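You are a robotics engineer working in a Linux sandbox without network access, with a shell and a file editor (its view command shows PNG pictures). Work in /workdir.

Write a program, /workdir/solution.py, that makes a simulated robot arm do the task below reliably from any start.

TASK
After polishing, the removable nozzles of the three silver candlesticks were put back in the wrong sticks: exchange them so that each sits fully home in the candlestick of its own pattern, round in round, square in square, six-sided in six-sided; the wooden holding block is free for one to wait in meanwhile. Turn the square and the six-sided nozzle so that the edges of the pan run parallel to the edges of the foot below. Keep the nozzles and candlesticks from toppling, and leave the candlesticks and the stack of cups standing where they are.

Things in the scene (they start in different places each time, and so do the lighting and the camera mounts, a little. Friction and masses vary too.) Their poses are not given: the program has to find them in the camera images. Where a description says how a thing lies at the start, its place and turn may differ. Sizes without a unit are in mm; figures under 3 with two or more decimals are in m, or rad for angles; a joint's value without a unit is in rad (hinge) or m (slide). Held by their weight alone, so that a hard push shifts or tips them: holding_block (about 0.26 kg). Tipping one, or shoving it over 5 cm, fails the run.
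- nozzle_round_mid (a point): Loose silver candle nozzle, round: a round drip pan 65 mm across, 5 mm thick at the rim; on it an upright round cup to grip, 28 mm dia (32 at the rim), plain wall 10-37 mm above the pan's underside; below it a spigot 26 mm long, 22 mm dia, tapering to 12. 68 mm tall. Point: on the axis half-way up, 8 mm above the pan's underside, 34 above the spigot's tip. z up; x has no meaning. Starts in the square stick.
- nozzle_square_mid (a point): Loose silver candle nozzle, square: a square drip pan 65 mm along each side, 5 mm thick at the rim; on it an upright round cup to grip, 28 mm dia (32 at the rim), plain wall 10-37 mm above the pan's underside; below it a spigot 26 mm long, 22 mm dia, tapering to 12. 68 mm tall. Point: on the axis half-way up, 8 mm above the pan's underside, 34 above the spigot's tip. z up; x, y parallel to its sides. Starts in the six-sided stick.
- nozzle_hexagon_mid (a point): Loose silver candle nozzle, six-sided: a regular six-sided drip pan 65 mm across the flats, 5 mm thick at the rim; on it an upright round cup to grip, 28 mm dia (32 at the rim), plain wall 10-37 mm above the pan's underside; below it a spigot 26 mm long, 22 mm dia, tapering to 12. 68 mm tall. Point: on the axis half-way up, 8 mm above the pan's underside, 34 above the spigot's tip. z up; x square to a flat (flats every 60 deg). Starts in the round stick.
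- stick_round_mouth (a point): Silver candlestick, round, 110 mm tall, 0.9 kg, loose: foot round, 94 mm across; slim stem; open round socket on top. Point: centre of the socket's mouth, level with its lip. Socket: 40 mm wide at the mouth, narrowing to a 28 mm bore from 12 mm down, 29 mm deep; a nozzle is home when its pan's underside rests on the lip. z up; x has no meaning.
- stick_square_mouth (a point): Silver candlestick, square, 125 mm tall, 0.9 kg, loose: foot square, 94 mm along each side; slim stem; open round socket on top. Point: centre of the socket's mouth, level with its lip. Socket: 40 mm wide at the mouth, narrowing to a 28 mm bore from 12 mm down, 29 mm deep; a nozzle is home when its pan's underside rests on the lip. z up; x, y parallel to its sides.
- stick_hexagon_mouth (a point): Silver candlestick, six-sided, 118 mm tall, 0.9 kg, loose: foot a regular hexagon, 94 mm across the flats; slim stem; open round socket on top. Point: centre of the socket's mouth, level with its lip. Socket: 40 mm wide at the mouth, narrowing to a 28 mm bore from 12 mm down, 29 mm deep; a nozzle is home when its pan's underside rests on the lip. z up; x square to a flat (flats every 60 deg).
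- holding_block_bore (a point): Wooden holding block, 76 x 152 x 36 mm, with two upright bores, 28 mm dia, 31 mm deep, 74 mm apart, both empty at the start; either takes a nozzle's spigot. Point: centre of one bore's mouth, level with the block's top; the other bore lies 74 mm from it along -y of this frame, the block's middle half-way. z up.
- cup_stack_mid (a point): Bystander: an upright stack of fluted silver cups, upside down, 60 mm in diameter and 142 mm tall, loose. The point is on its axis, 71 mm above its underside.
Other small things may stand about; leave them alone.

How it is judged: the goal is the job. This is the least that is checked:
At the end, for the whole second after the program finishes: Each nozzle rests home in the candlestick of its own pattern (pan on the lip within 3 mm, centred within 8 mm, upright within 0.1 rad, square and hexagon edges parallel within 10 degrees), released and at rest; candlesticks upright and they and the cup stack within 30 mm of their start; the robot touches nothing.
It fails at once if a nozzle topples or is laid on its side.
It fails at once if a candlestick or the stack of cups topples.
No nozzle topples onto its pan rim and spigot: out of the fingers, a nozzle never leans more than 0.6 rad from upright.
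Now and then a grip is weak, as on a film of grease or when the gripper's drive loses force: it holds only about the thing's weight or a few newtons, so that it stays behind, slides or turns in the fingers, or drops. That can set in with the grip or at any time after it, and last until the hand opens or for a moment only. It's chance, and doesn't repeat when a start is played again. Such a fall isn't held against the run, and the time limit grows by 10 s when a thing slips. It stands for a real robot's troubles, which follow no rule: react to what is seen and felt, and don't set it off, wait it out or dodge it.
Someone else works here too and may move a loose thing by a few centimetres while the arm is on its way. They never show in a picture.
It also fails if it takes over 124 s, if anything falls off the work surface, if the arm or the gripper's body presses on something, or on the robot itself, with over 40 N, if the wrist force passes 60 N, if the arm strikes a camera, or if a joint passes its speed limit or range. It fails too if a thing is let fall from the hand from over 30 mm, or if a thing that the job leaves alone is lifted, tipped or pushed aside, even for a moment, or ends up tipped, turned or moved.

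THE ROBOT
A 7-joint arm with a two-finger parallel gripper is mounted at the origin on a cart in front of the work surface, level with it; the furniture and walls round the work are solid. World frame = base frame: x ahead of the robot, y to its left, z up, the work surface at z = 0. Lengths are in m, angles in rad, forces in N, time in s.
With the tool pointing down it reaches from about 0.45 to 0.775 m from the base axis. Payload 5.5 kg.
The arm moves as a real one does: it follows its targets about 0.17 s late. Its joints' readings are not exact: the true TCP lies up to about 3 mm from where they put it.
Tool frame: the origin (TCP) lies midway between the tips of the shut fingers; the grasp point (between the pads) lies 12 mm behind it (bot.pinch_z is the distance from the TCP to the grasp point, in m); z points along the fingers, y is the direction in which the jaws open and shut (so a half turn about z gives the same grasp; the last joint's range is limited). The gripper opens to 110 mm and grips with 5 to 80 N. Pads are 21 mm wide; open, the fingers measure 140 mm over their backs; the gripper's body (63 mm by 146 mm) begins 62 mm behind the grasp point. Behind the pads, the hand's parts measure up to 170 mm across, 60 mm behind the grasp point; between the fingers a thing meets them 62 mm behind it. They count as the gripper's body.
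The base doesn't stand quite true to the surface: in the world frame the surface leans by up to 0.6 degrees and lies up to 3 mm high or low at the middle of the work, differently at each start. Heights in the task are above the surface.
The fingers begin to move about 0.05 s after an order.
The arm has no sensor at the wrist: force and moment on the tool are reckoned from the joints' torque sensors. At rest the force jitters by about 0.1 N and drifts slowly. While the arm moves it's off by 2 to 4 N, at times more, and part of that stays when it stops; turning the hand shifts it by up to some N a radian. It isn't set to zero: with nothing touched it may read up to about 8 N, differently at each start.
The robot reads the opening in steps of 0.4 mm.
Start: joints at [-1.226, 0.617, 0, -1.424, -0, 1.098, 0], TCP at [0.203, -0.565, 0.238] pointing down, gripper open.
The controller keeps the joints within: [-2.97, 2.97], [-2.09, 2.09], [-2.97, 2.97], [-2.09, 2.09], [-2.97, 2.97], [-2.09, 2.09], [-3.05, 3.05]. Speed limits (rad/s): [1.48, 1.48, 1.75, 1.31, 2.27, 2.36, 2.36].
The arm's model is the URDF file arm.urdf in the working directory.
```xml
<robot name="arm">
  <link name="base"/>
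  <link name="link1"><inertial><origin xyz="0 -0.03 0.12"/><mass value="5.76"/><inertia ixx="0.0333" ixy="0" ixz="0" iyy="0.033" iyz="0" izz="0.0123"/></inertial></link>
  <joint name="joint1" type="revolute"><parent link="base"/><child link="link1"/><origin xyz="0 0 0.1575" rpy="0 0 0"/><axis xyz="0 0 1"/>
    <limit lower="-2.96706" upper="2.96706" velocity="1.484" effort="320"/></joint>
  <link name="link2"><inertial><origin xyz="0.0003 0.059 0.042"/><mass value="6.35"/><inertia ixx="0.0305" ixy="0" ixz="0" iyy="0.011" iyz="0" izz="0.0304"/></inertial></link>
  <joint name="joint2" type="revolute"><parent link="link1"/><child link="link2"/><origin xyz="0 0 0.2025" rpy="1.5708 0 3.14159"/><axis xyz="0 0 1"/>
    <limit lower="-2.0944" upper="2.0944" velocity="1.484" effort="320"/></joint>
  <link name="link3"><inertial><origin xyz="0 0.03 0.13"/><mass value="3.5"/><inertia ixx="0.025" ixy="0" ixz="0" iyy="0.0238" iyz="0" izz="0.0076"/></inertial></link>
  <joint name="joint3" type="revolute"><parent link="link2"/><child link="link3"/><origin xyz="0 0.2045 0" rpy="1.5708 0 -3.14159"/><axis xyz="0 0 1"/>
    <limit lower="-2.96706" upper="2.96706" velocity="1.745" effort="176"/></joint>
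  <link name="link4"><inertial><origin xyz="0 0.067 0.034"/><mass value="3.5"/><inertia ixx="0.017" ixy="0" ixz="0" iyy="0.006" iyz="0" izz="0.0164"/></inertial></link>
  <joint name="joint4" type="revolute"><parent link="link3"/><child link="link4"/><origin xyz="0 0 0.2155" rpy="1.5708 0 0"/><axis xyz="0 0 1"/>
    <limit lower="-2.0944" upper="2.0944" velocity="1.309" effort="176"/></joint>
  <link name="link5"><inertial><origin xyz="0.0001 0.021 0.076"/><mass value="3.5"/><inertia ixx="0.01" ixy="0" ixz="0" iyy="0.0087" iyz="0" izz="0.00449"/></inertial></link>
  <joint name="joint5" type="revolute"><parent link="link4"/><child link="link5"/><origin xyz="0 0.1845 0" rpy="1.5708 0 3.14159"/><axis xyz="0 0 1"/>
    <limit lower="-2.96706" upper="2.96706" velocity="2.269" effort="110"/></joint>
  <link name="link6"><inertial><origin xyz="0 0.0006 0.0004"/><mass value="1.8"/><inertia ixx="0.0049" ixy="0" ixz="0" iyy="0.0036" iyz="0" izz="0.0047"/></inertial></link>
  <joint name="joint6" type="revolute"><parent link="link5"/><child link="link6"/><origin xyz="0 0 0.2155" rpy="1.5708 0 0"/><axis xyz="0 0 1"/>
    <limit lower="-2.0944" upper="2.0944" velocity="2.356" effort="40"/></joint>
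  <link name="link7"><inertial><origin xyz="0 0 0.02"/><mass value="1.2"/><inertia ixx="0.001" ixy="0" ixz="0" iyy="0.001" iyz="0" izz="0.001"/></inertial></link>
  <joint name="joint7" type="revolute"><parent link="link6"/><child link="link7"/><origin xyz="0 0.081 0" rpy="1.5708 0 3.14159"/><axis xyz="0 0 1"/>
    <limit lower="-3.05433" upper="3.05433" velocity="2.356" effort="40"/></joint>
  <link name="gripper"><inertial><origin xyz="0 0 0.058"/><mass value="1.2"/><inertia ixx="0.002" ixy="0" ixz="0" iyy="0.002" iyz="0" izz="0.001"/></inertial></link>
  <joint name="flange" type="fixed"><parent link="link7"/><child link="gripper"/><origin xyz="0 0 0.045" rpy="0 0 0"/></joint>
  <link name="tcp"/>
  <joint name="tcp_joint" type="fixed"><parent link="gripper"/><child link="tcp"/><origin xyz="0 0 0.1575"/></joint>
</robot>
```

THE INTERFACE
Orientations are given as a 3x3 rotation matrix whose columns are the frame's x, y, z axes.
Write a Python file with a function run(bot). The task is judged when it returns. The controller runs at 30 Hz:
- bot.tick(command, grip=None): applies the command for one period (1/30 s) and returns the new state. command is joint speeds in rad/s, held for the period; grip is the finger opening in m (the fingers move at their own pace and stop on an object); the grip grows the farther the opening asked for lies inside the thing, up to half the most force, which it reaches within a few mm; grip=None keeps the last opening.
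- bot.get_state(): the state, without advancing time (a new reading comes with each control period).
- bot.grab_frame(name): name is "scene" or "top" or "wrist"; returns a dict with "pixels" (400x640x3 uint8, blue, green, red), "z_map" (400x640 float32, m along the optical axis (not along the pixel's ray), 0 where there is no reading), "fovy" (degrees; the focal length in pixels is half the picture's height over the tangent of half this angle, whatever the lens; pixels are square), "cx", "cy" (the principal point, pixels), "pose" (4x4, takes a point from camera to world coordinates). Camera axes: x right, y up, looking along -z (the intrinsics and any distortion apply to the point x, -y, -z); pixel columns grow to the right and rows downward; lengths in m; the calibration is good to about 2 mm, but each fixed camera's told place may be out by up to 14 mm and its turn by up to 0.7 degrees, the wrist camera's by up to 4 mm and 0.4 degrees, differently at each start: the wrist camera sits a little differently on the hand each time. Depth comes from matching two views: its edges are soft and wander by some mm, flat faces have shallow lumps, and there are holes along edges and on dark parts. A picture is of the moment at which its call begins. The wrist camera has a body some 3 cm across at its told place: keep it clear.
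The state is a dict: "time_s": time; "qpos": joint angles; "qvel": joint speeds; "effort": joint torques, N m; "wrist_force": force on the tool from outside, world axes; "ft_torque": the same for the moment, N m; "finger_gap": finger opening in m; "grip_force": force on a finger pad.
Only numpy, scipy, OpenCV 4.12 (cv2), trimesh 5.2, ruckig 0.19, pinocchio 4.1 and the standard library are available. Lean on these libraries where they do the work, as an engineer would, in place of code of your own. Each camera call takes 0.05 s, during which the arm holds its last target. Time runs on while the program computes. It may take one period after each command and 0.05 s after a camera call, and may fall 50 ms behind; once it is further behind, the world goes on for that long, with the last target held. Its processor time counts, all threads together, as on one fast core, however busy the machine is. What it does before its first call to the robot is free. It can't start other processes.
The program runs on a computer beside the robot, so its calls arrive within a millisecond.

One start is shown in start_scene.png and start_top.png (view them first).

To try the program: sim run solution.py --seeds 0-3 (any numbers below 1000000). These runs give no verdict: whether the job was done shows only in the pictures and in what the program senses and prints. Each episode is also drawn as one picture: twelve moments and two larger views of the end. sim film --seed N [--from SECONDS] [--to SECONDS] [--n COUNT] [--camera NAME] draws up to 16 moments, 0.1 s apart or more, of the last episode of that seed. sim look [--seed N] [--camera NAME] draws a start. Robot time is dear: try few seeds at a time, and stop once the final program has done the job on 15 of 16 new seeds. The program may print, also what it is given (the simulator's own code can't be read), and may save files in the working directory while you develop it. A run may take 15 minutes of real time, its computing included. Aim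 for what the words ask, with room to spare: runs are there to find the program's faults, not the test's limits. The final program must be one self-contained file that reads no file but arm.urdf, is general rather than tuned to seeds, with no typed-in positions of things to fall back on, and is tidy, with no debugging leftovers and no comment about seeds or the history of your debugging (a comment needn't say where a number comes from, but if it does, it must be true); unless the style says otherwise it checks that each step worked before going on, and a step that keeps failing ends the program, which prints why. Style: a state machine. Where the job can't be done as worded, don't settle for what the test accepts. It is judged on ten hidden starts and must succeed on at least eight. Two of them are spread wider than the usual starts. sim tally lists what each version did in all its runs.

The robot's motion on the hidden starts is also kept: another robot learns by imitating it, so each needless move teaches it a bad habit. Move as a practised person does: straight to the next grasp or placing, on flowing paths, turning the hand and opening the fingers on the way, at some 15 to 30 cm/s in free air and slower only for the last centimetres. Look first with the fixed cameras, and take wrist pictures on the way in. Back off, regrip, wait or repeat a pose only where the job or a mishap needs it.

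View /workdir/start_scene.png

View /workdir/start_top.png

```bash
cd /workdir; ls -la; sim --help; sim run --help; sim look --help; sim film --help; nproc; python -V
```

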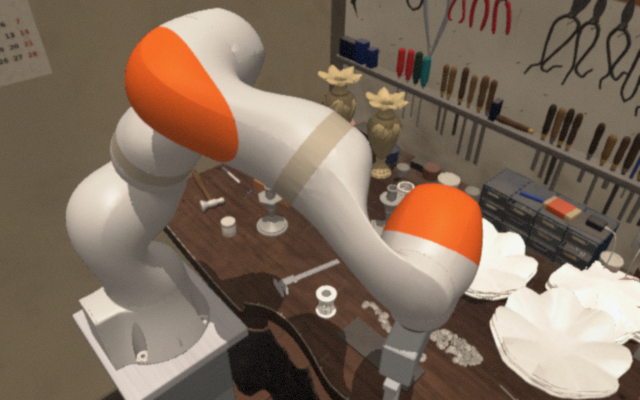

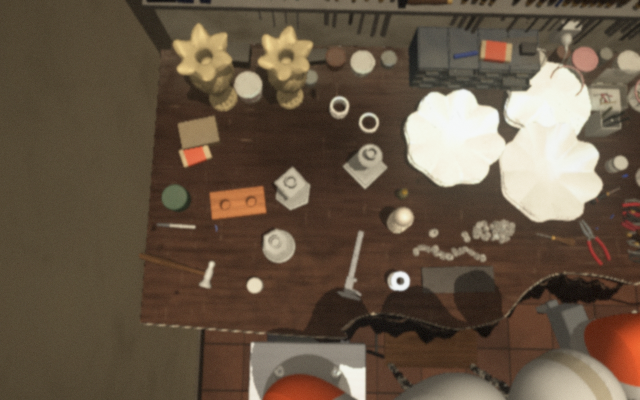

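```text
total 800
drwxr-xr-x  3 agent agent   4096 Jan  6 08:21 .
drwxr-xr-x 23 root  root    4096 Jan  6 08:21 ..
-rw-r--r--  1 agent agent   3287 Jan  1  1970 arm.urdf
drwxr-xr-x  2 agent agent   4096 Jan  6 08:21 pics
-rw-r--r--  1 agent agent 405294 Jan  1  1970 start_scene.png
-rw-r--r--  1 agent agent 393619 Jan  1  1970 start_top.png
usage: sim [-h] {run,look,film,tally} ...

positional arguments:
  {run,look,film,tally}

options:
  -h, --help            show this help message and exit
usage: sim run [-h] [--seeds SEEDS] [--film] program

positional arguments:
  program

options:
  -h, --help     show this help message and exit
  --seeds SEEDS
  --film
usage: sim look [-h] [--seed SEED] [--camera CAMERA]

options:
  -h, --help       show this help message and exit
  --seed SEED
  --camera CAMERA
usage: sim film [-h] [--seed SEED] [--from START] [--to STOP] [--n N]
                [--camera CAMERA]

options:
  -h, --help       show this help message and exit
  --seed SEED
  --from START
  --to STOP
  --n N
  --camera CAMERA
4
Python 3.13.15
```

```bash
cd /workdir; for s in 1 2 3 4 5 6; do sim look --seed $s --camera top; done; sim look --seed 1 --camera wrist; ls pics; sim tally
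```

```text
picture: /workdir/pics/look_1.png
picture: /workdir/pics/look_2.png
picture: /workdir/pics/look_3.png
picture: /workdir/pics/look_4.png
picture: /workdir/pics/look_5.png
picture: /workdir/pics/look_6.png
picture: /workdir/pics/look_7.png
look_1.png
look_2.png
look_3.png
look_4.png
look_5.png
look_6.png
look_7.png
no runs yet
```

```bash
cd /workdir; python -c "
import cv2,numpy as np
im=[cv2.imread(f'pics/look_{i}.png') for i in range(1,7)]
print(im[0].shape)
cv2.imwrite('m.png',np.vstack([np.hstack(im[i:i+2]) for i in (0,2,4)]))"
```

View /workdir/m.png

View /workdir/pics/look_7.png

```text
(400, 640, 3)
```

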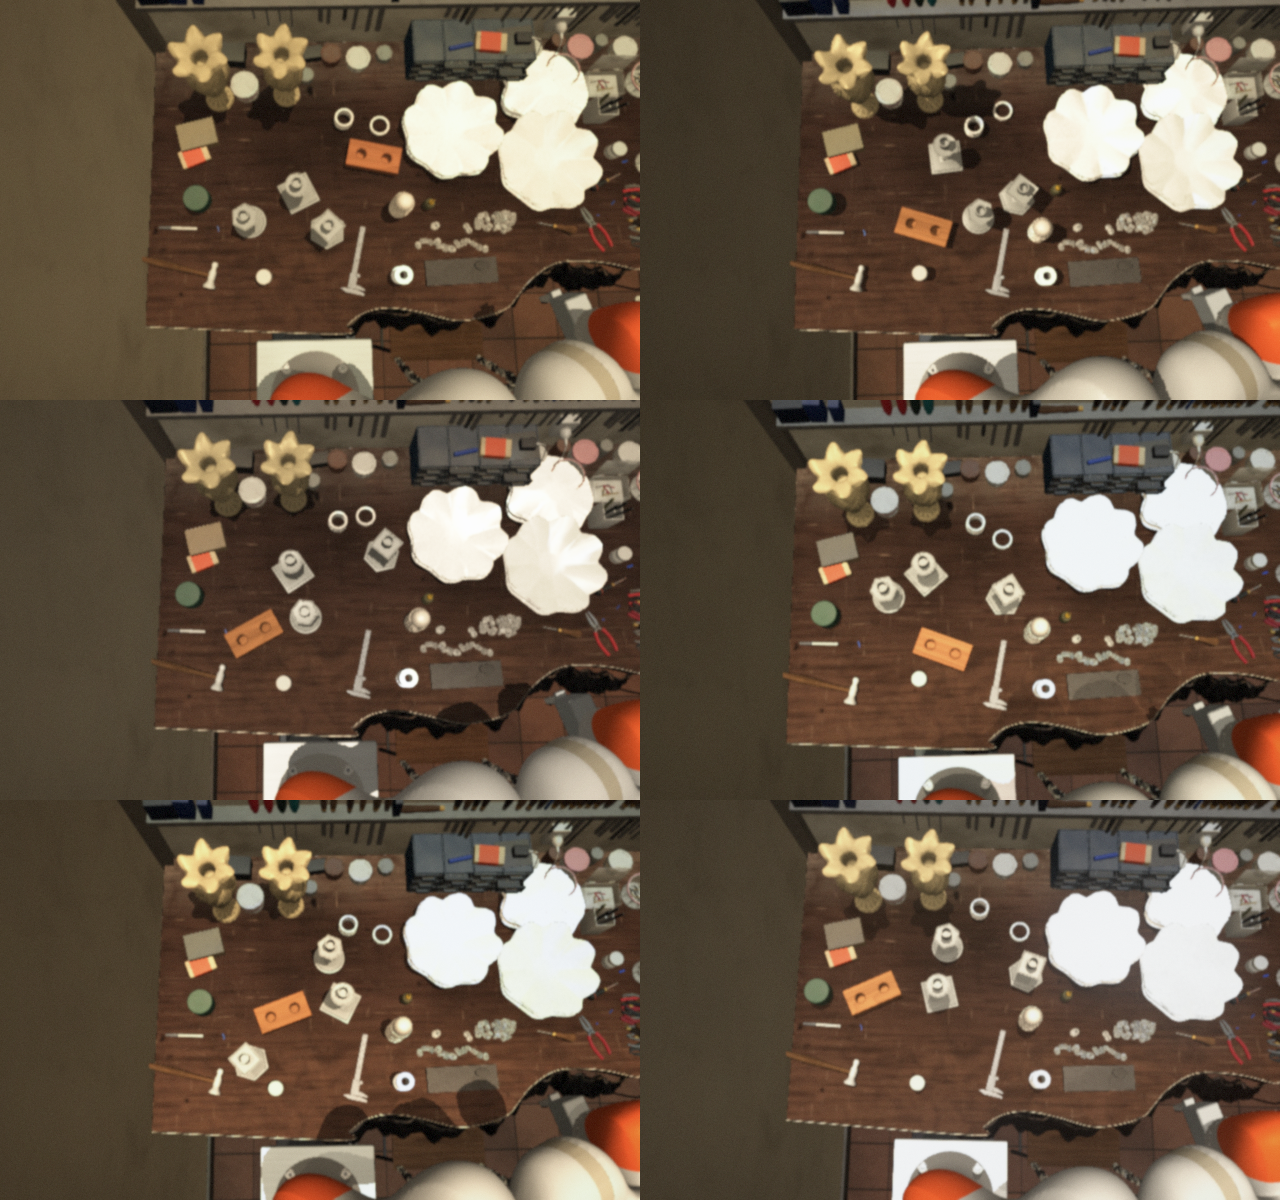

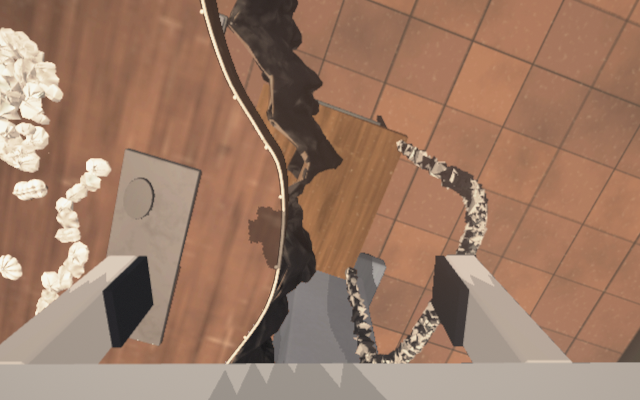

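```bash
cd /workdir; mkdir -p data; cat > cap.py <<'E'
import pickle,time,os,numpy as np
def run(bot):
    s=bot.get_state()
    d={n:bot.grab_frame(n) for n in("top","scene","wrist")}
    d['top2']=bot.grab_frame('top')
    d['s']=s
    print(s,bot.pinch_z,[a for a in dir(bot) if a[0]!='_'])
    for n in("top","scene","wrist"): print(n,{k:v for k,v in d[n].items() if k not in('pixels','z_map')})
    pickle.dump(d,open(f'data/cap{len(os.listdir("data"))}.pkl','wb'))
E
sim run cap.py --seeds 1-2; ls data
```

```text
seed 1: ran (1.5 s)
  peaks (forces smoothed over 0.04 s; joint_speed as a share of its limit): {'wrist_N': 0.03, 'joint_speed': 0.0}
  printed:
    {'time_s': 0.0, 'qpos': array([-1.22599939e+00,  6.17301329e-01,  3.19693748e-07, -1.42440158e+00,
            7.91178802e-07,  1.09830089e+00, -1.15200418e-06]), 'qvel': array([-0.00203271,  0.00018437,  0.00241653,  0.00250011,  0.00109395,
            0.00269815,  0.00106204]), 'effort': array([ 1.20404112e+00, -6.05855962e+01,  3.93550123e-01,  2.40759799e+01,
           -3.81495730e-01,  4.47825565e-01,  5.31103004e-02]), 'wrist_force': array([-0.31634796, -2.88154604, -0.67234268]), 'ft_torque': array([-0.12729893,  0.0002364 ,  0.03982509]), 'grip_force': 0.0, 'finger_gap': 0.110668} 0.0125 ['MotionError', 'get_state', 'grab_frame', 'pinch_z', 'tick']
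    top {'fovy': 44.22721519859486, 'cx': 315.541982571875, 'cy': 203.16943581513928, 'pose': array([[-1.88173357e-02,  9.89347878e-01, -1.44349173e-01,
             3.18648803e-01],
           [-9.99822646e-01, -1.87305286e-02,  1.96045215e-03,
             8.88166244e-03],
           [-7.64167133e-04,  1.44360462e-01,  9.89524872e-01,
             1.40846643e+00],
           [ 0.00000000e+00,  0.00000000e+00,  0.00000000e+00,
             1.00000000e+00]])}
    scene {'fovy': 44.2120481636198, 'cx': 322.5469239906621, 'cy': 195.68917327953585, 'pose': array([[ 0.73907654,  0.41355755, -0.53172928, -0.17837993],
           [-0.6735437 ,  0.44169631, -0.59265779, -0.810489  ],
           [-0.01023524,  0.79616237,  0.60499646,  0.95545889],
           [ 0.        ,  0.        ,  0.        ,  1.        ]])}
    wrist {'fovy': 54.27685384614351, 'cx': 317.8129583321617, 'cy': 198.00992644494866, 'pose': array([[-9.41075019e-01,  3.24946610e-01,  9.37417184e-02,
             2.20295756e-01],
           [-3.38197678e-01, -9.03895042e-01, -2.61908541e-01,
            -6.33337198e-01],
           [-3.73617940e-04, -2.78178816e-01,  9.60529232e-01,
             3.75174049e-01],
           [ 0.00000000e+00,  0.00000000e+00,  0.00000000e+00,
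             1.00000000e+00]])}
seed 2: ran (1.5 s)
  peaks (forces smoothed over 0.04 s; joint_speed as a share of its limit): {'wrist_N': 0.04, 'joint_speed': 0.0}
  printed:
    {'time_s': 0.0, 'qpos': array([-1.22599585e+00,  6.17301468e-01,  2.21451244e-06, -1.42439905e+00,
           -2.39850614e-06,  1.09830308e+00,  6.07570886e-07]), 'qvel': array([ 0.00135961,  0.00103734,  0.00106473, -0.00152968,  0.00146464,
            0.00056302,  0.00015651]), 'effort': array([-1.78693632e-01, -6.16033645e+01, -4.14363152e-01,  2.57355528e+01,
           -4.50941933e-01, -4.83780642e-02,  5.10337355e-03]), 'wrist_force': array([-0.15465033,  0.06099973, -2.48614752]), 'ft_torque': array([-0.04746947,  0.18099886,  0.00578221]), 'grip_force': 0.0, 'finger_gap': 0.110668} 0.0125 ['MotionError', 'get_state', 'grab_frame', 'pinch_z', 'tick']
    top {'fovy': 44.22721519859486, 'cx': 315.541982571875, 'cy': 203.16943581513928, 'pose': array([[-0.03026307,  0.98370722, -0.17721245,  0.29773955],
           [-0.99939738, -0.03279478, -0.01137413, -0.01325852],
           [-0.01700045,  0.17676144,  0.98410689,  1.44351942],
           [ 0.        ,  0.        ,  0.        ,  1.        ]])}
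    scene {'fovy': 44.2120481636198, 'cx': 322.5469239906621, 'cy': 195.68917327953585, 'pose': array([[ 0.74244567,  0.40500085, -0.53361854, -0.21480234],
           [-0.66988947,  0.44320029, -0.59566904, -0.83218418],
           [-0.00474658,  0.79971734,  0.60035794,  0.94721296],
           [ 0.        ,  0.        ,  0.        ,  1.        ]])}
    wrist {'fovy': 54.27685384614351, 'cx': 317.8129583321617, 'cy': 198.00992644494866, 'pose': array([[-9.41075014e-01,  3.24946637e-01,  9.37416669e-02,
             2.20291684e-01],
           [-3.38197690e-01, -9.03894957e-01, -2.61908820e-01,
            -6.33334019e-01],
           [-3.73770420e-04, -2.78179062e-01,  9.60529161e-01,
             3.75179370e-01],
           [ 0.00000000e+00,  0.00000000e+00,  0.00000000e+00,
             1.00000000e+00]])}
2 run
cap0.pkl
cap1.pkl
```

```bash
cd /workdir; cat > util.py <<'E'
import pickle,numpy as np,cv2
def cloud(f):
    z=f['z_map'];h,w=z.shape;fl=h/2/np.tan(np.radians(f['fovy'])/2)
    u,v=np.meshgrid(np.arange(w),np.arange(h))
    P=np.stack([(u-f['cx'])/fl*z,-(v-f['cy'])/fl*z,-z],-1)
    W=P@f['pose'][:3,:3].T+f['pose'][:3,3]
    W[z==0]=np.nan
    return W
def hm(W,lo=-.01,hi=.2):
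    z=W[...,2];c=cv2.applyColorMap(np.uint8(np.clip(np.nan_to_num((z-lo)/(hi-lo)),0,1)*255),cv2.COLORMAP_TURBO);c[np.isnan(z)]=0;return c
E
python -c "
from util import *
import pinocchio as pin
d=pickle.load(open('data/cap0.pkl','rb'))
m=pin.buildModelFromUrdf('arm.urdf');D=m.createData();pin.framesForwardKinematics(m,D,d['s']['qpos']);T=D.oMf[m.getFrameId('tcp')].homogeneous
np.set_printoptions(precision=4,suppress=True)
print(T,np.linalg.inv(T)@d['wrist']['pose'])
f=d['top'];W=cloud(f)
a=np.hstack([f['pixels'][90:290,200:440],hm(W)[90:290,200:440]])
b=np.hstack([d['top2']['pixels'][90:290,200:440],hm(cloud(d['top2']),-.02,.03)[90:290,200:440]])
cv2.imwrite('m.png',cv2.resize(np.vstack([a,b]),None,fx=3,fy=3,interpolation=cv2.INTER_NEAREST))
cv2.imwrite('m2.png',np.vstack([np.hstack([d[n]['pixels'],hm(cloud(d[n]),-.01,.4)]) for n in ('top','scene','wrist')]))
for p in [(220,248),(190,296),(228,327),(155,373),(203,402),(55,197),(55,280),(130,450),(320,200),(60,160)]: print(p,W[p])
"
```

View /workdir/m.png

View /workdir/m2.png

```text
[[-0.338   0.9411  0.0005  0.2028]
 [ 0.9411  0.338  -0.0015 -0.5647]
 [-0.0016  0.     -1.      0.2375]
 [ 0.      0.      0.      1.    ]] [[-0.0002 -0.9601 -0.2797 -0.0707]
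 [-1.      0.0003 -0.0003 -0.0067]
 [ 0.0004  0.2797 -0.9601 -0.1376]
 [ 0.      0.      0.      1.    ]]
(220, 248) [0.5117 0.2035 0.0127]
(190, 296) [0.5972 0.0601 0.0118]
(228, 327) [ 0.4803 -0.028   0.0138]
(155, 373) [ 0.6979 -0.1741  0.0073]
(203, 402) [ 0.5479 -0.2517  0.0099]
(55, 197) [0.8908 0.2856 0.2998]
(55, 280) [0.8927 0.0789 0.2803]
(130, 450) [ 0.7608 -0.4048  0.0296]
(320, 200) [0.229  0.3416 0.0141]
(60, 160) [1.0234 0.4742 0.0206]
```

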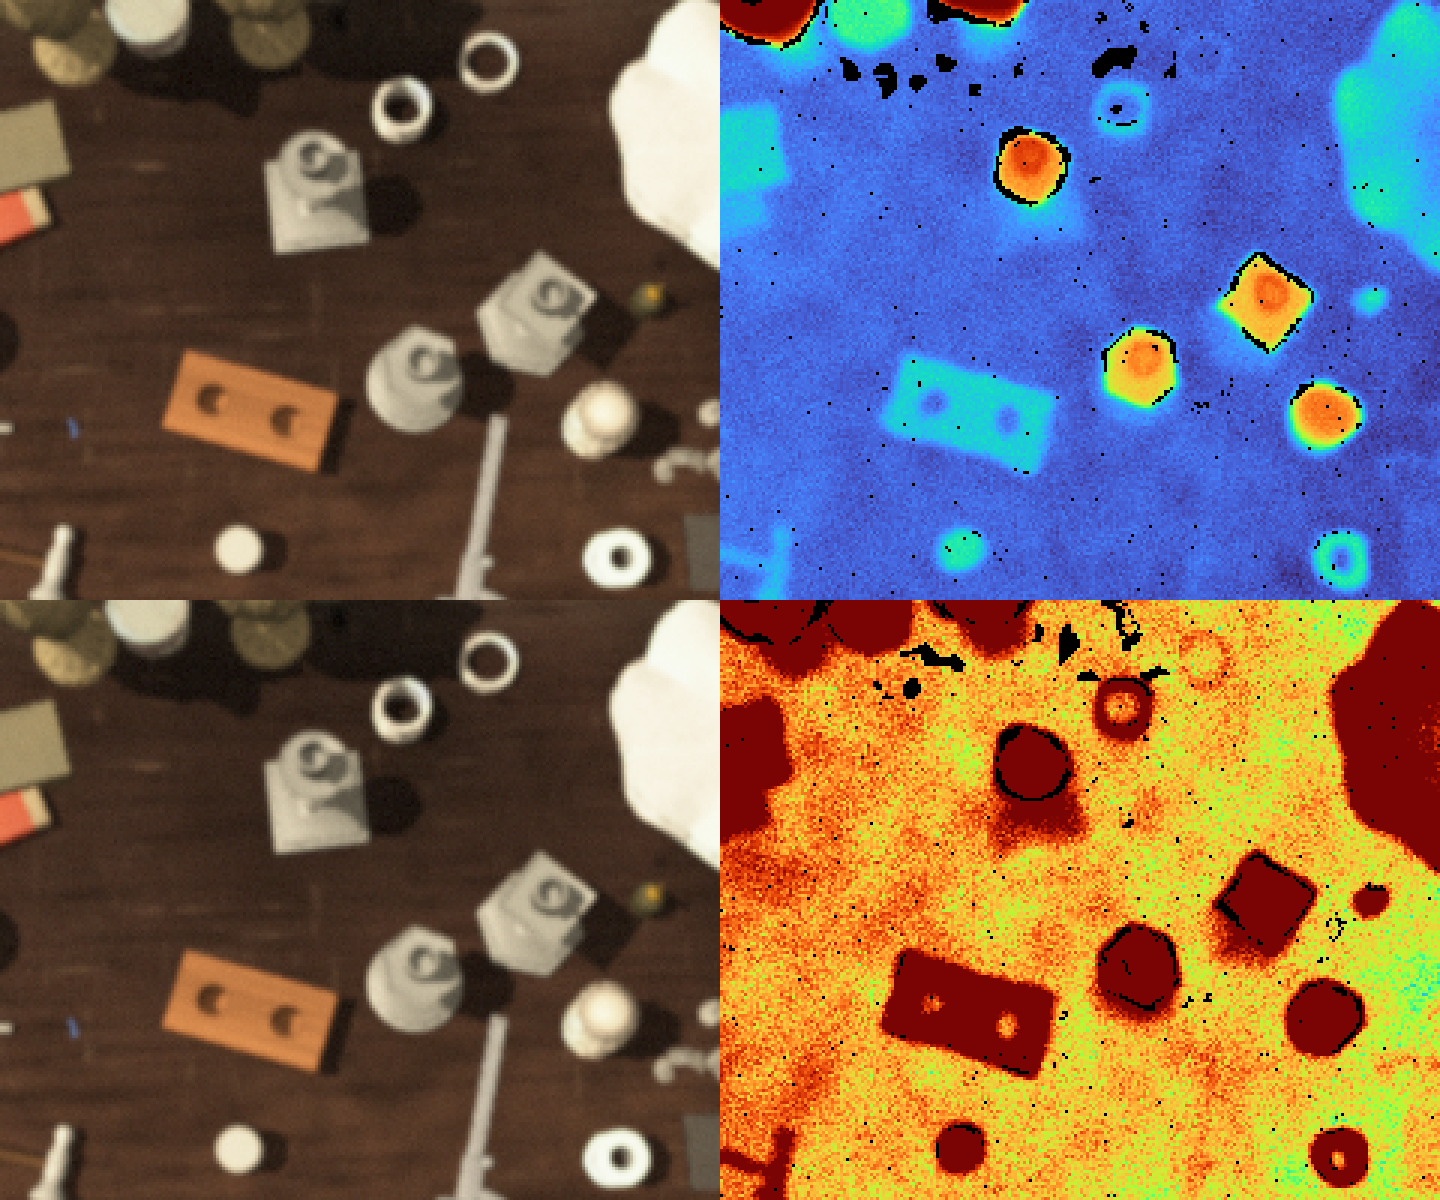

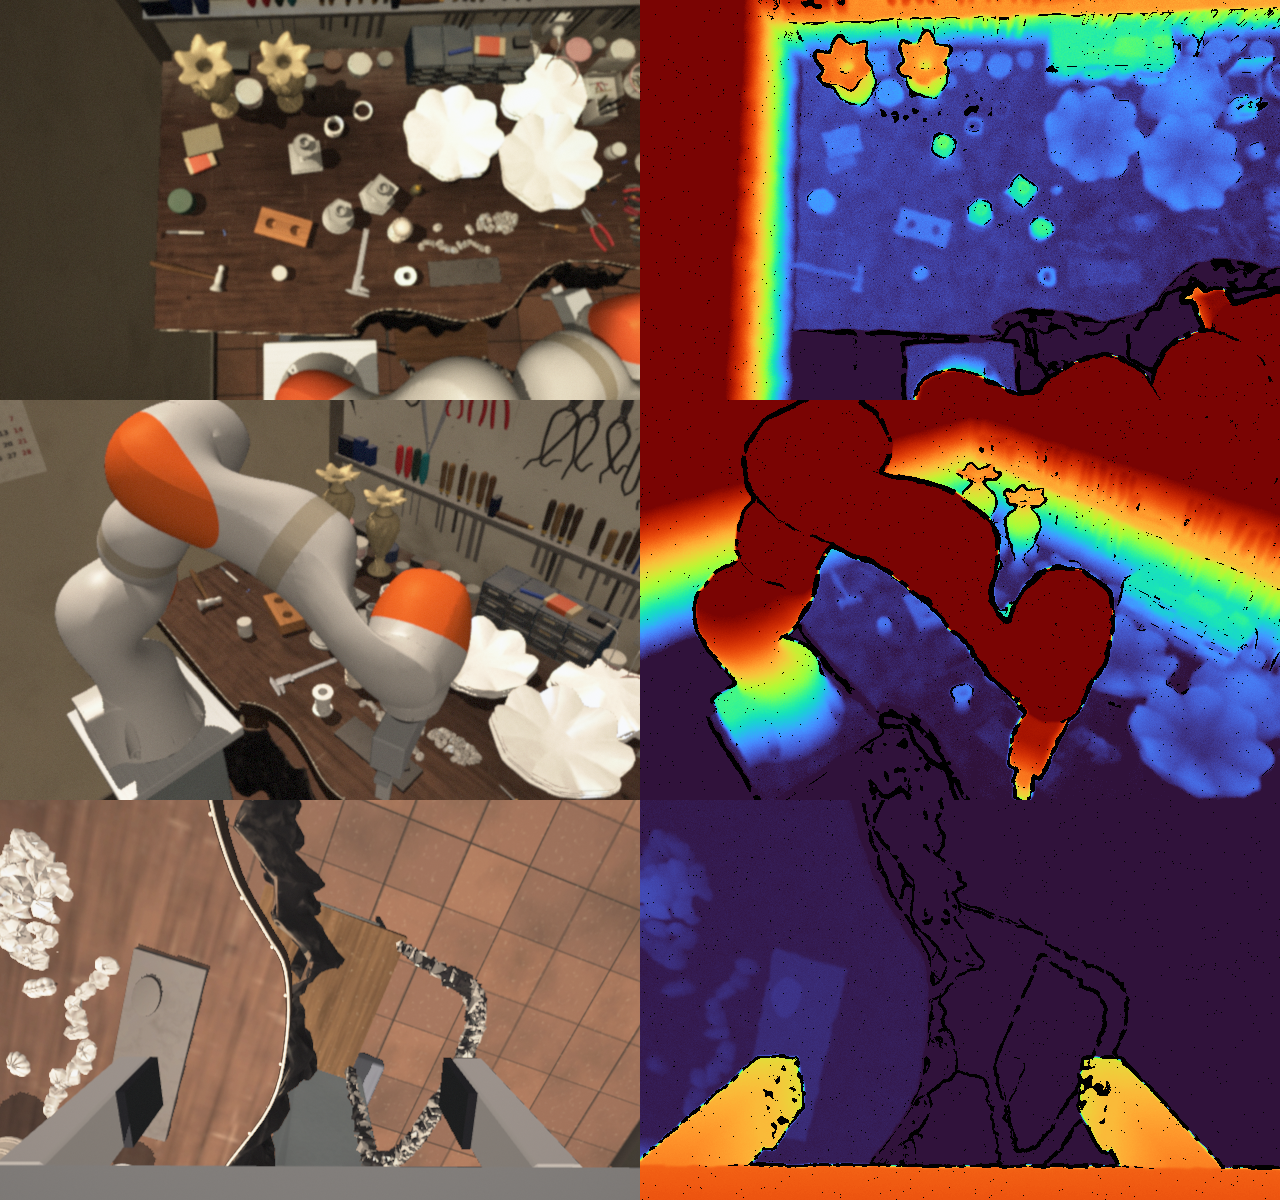

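```bash
cd /workdir; cat > probe.py <<'E'
import pickle,os,numpy as np,cv2,pinocchio as pin
m=pin.buildModelFromUrdf('arm.urdf');D=m.createData();F=m.getFrameId('tcp')
def fk(q): pin.framesForwardKinematics(m,D,q);return D.oMf[F].copy()
def Rz(a): c,s=np.cos(a),np.sin(a);return np.array([[c,s,0],[s,-c,0],[0,0,-1.]])
def ik(q,p,a):
    q=q.copy()
    for i in range(4):
        T=fk(q);e=np.r_[p-T.translation,pin.log3(Rz(a)@T.rotation.T)]
        J=pin.computeFrameJacobian(m,D,q,F,pin.LOCAL_WORLD_ALIGNED);k=[0,1,3,4,5,6]
        q[k]+=np.linalg.solve(J[:,k],e)
    return q
def cloud(f):
    z=f['z_map'];h,w=z.shape;fl=h/2/np.tan(np.radians(f['fovy'])/2)
    u,v=np.meshgrid(np.arange(w),np.arange(h))
    P=np.stack([(u-f['cx'])/fl*z,-(v-f['cy'])/fl*z,-z],-1)
    W=P@f['pose'][:3,:3].T+f['pose'][:3,3];W[z==0]=np.nan
    return W
def run(bot):
    s=bot.get_state();q=s['qpos'].copy();T=fk(q);cur=np.r_[T.translation,np.arctan2(T.rotation[1,0],T.rotation[0,0])]
    fr=[];log=[]
    def snap(tag,n='wrist'):
        s=bot.get_state();f=bot.grab_frame(n);f['s']=s;f['tag']=tag;f['T']=fk(s['qpos']).homogeneous;fr.append(f);return f
    def go(g,grip=None,at=(),T=None,hold=10):
        nonlocal q,cur
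        g=np.array(g);T=T or max(.6,np.linalg.norm(g[:3]-cur[:3])/.16);n=int(T*30)
        for i in range(1,n+1+hold):
            u=min(1,i/n);p=cur+(g-cur)*(10*u**3-15*u**4+6*u**5);qn=ik(q,p[:3],p[3]);s=bot.tick((qn-q)*30,grip);q=qn;log.append((q,s))
            if i in [int(a*n) for a in at]: snap('moving')
        cur=g
    t=snap('top','top');snap('start');W=cloud(t)
    mk=(W[...,2]>.1)&(W[...,2]<.2)&(W[...,0]>.35)&(W[...,0]<.8)&(abs(W[...,1]-.08)<.28)
    n,l,st,_=cv2.connectedComponentsWithStats(mk.astype('u1'))
    C=sorted([np.median(W[l==i],0) for i in range(1,n) if st[i,4]>200],key=lambda c:c[1]);print(C)
    px=t['pixels'].astype(int);mk=(px[...,2]-px[...,0]>70)&(W[...,2]>.025)&(W[...,2]<.07)&(W[...,0]>.35)&(W[...,0]<.8)&(abs(W[...,1]-.08)<.28)
    n,l,st,_=cv2.connectedComponentsWithStats(mk.astype('u1'));B=W[l==1+st[1:,4].argmax()].mean(0);print(B)
    a=2.4
    for j,c in enumerate(C[-3:]):
        go([c[0],c[1],.25,a],grip=.06,at=(.55,.7,.85));f=snap('hover');W=cloud(f)
        P=W[(np.linalg.norm(W[...,:2]-c[:2],axis=-1)<.05)&(W[...,2]<.19)];top=np.percentile(P[:,2],99);P=P[P[:,2]>top-.006];c=(P.min(0)+P.max(0))/2;print(c,top)
        go([c[0],c[1],top+.025,a]);snap('low')
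        if j>0:
            go([c[0],c[1],top-.031,a]);snap('around');go(cur,grip=0.0);snap('grip');print(bot.get_state())
            go([c[0],c[1],top+.04,a]);snap('lift');print(bot.get_state())
            go([c[0]+.04,c[1]-.04,.24,a]);snap('aside');go([c[0],c[1],top+.02,a]);snap('over')
            go([c[0],c[1],top-.031,a],T=1.2);go(cur,grip=.06)
        go([c[0],c[1],.25,a])
    go([B[0],B[1],.25,a],at=(.5,.8));snap('block');snap('top','top');snap('scene','scene')
    pickle.dump((fr,log),open(f'data/probe{len(os.listdir("data"))}.pkl','wb'))
E
sim run probe.py --seeds 1; ls data pics
```

```text
seed 1: ran (32.33 s)
  peaks (forces smoothed over 0.04 s; joint_speed as a share of its limit): {'wrist_N': 6.64, 'joint_speed': 0.47}
  printed:
    [array([ 0.44359761, -0.02728548,  0.11640357]), array([0.55488387, 0.05473575, 0.12651025]), array([0.4722055 , 0.1947583 , 0.11287978])]
    [ 0.65370043 -0.14758943  0.02883608]
    [ 0.43379605 -0.03974864  0.17365285] 0.16340049317667066
    [0.54539185 0.04106326 0.17551746] 0.16967707021134482
    {'time_s': 10.6333, 'qpos': array([ 7.51463217e-02,  6.49365597e-01, -8.85118012e-07, -1.67034717e+00,
           -3.37570525e-06,  8.21879436e-01,  8.16746455e-01]), 'qvel': array([-8.54097931e-04, -6.83115023e-05, -2.03886214e-03,  1.40371104e-03,
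            3.05537907e-03,  2.96917749e-04, -1.07011023e-03]), 'effort': array([  0.1033478 , -57.15074196,  -0.38111453,  20.16171873,
            -0.56583621,   0.09607548,  -0.06039683]), 'wrist_force': array([ 0.73629835, -0.03598154,  0.00543451]), 'ft_torque': array([-0.00301369, -0.02813358, -0.05098572]), 'grip_force': 0.0, 'finger_gap': 0.000379}
    {'time_s': 11.6167, 'qpos': array([ 7.51500764e-02,  5.43532169e-01, -6.56051965e-08, -1.62904811e+00,
           -7.02183327e-06,  9.68956034e-01,  8.16744551e-01]), 'qvel': array([-0.0020585 , -0.00206854,  0.00215941, -0.00057237,  0.00085208,
            0.00447775,  0.00088101]), 'effort': array([  1.03766082, -55.07781382,   0.55770897,  22.60399881,
            -0.31209998,   0.36424849,  -0.08492372]), 'wrist_force': array([ 2.37744397, -1.50956532, -1.96192419]), 'ft_torque': array([-0.18243062, -0.15379359, -0.11027825]), 'grip_force': 0.0, 'finger_gap': 0.000379}
    [0.46248536 0.18102667 0.16773618] 0.15528377283183437
    {'time_s': 21.5667, 'qpos': array([ 3.73110038e-01,  5.89643054e-01,  4.46332949e-05, -1.83408011e+00,
            1.86595382e-05,  7.17815636e-01,  1.11468019e+00]), 'qvel': array([-1.31888606e-03, -1.24326827e-04,  2.64319208e-03, -6.21978643e-04,
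            6.92205446e-04, -1.06730345e-05, -1.52931823e-03]), 'effort': array([ 4.94744766e-01, -5.25040365e+01,  9.60270753e-02,  1.81901435e+01,
           -3.82216870e-01,  1.22256378e-01, -2.00574429e-02]), 'wrist_force': array([ 1.1991147 , -0.84893123, -0.8313147 ]), 'ft_torque': array([ 0.00796699, -0.06603688, -0.02691249]), 'grip_force': 0.2688289317302406, 'finger_gap': 0.000379}
    {'time_s': 22.55, 'qpos': array([ 3.73086057e-01,  4.68030096e-01, -3.99679530e-06, -1.79791747e+00,
           -7.97510989e-06,  8.75586323e-01,  1.11468854e+00]), 'qvel': array([-1.34628755e-03, -3.17599345e-03, -1.65629341e-03,  1.26180825e-03,
           -3.90487786e-05,  5.60118732e-03, -2.53155207e-03]), 'effort': array([  0.54624442, -48.99251244,   0.25445348,  21.20449825,
            -0.38878731,   0.16573539,  -0.07456792]), 'wrist_force': array([ 1.55641445, -0.69397423, -1.03204171]), 'ft_torque': array([-0.09607782, -0.09531455, -0.08406615]), 'grip_force': 0.0, 'finger_gap': 0.000379}
seed 1 drawn, picture: /workdir/pics/film_3_1.png
1 run
data:
cap0.pkl
cap1.pkl
probe2.pkl

pics:
film_3_1.png
look_1.png
look_2.png
look_3.png
look_4.png
look_5.png
look_6.png
look_7.png
```

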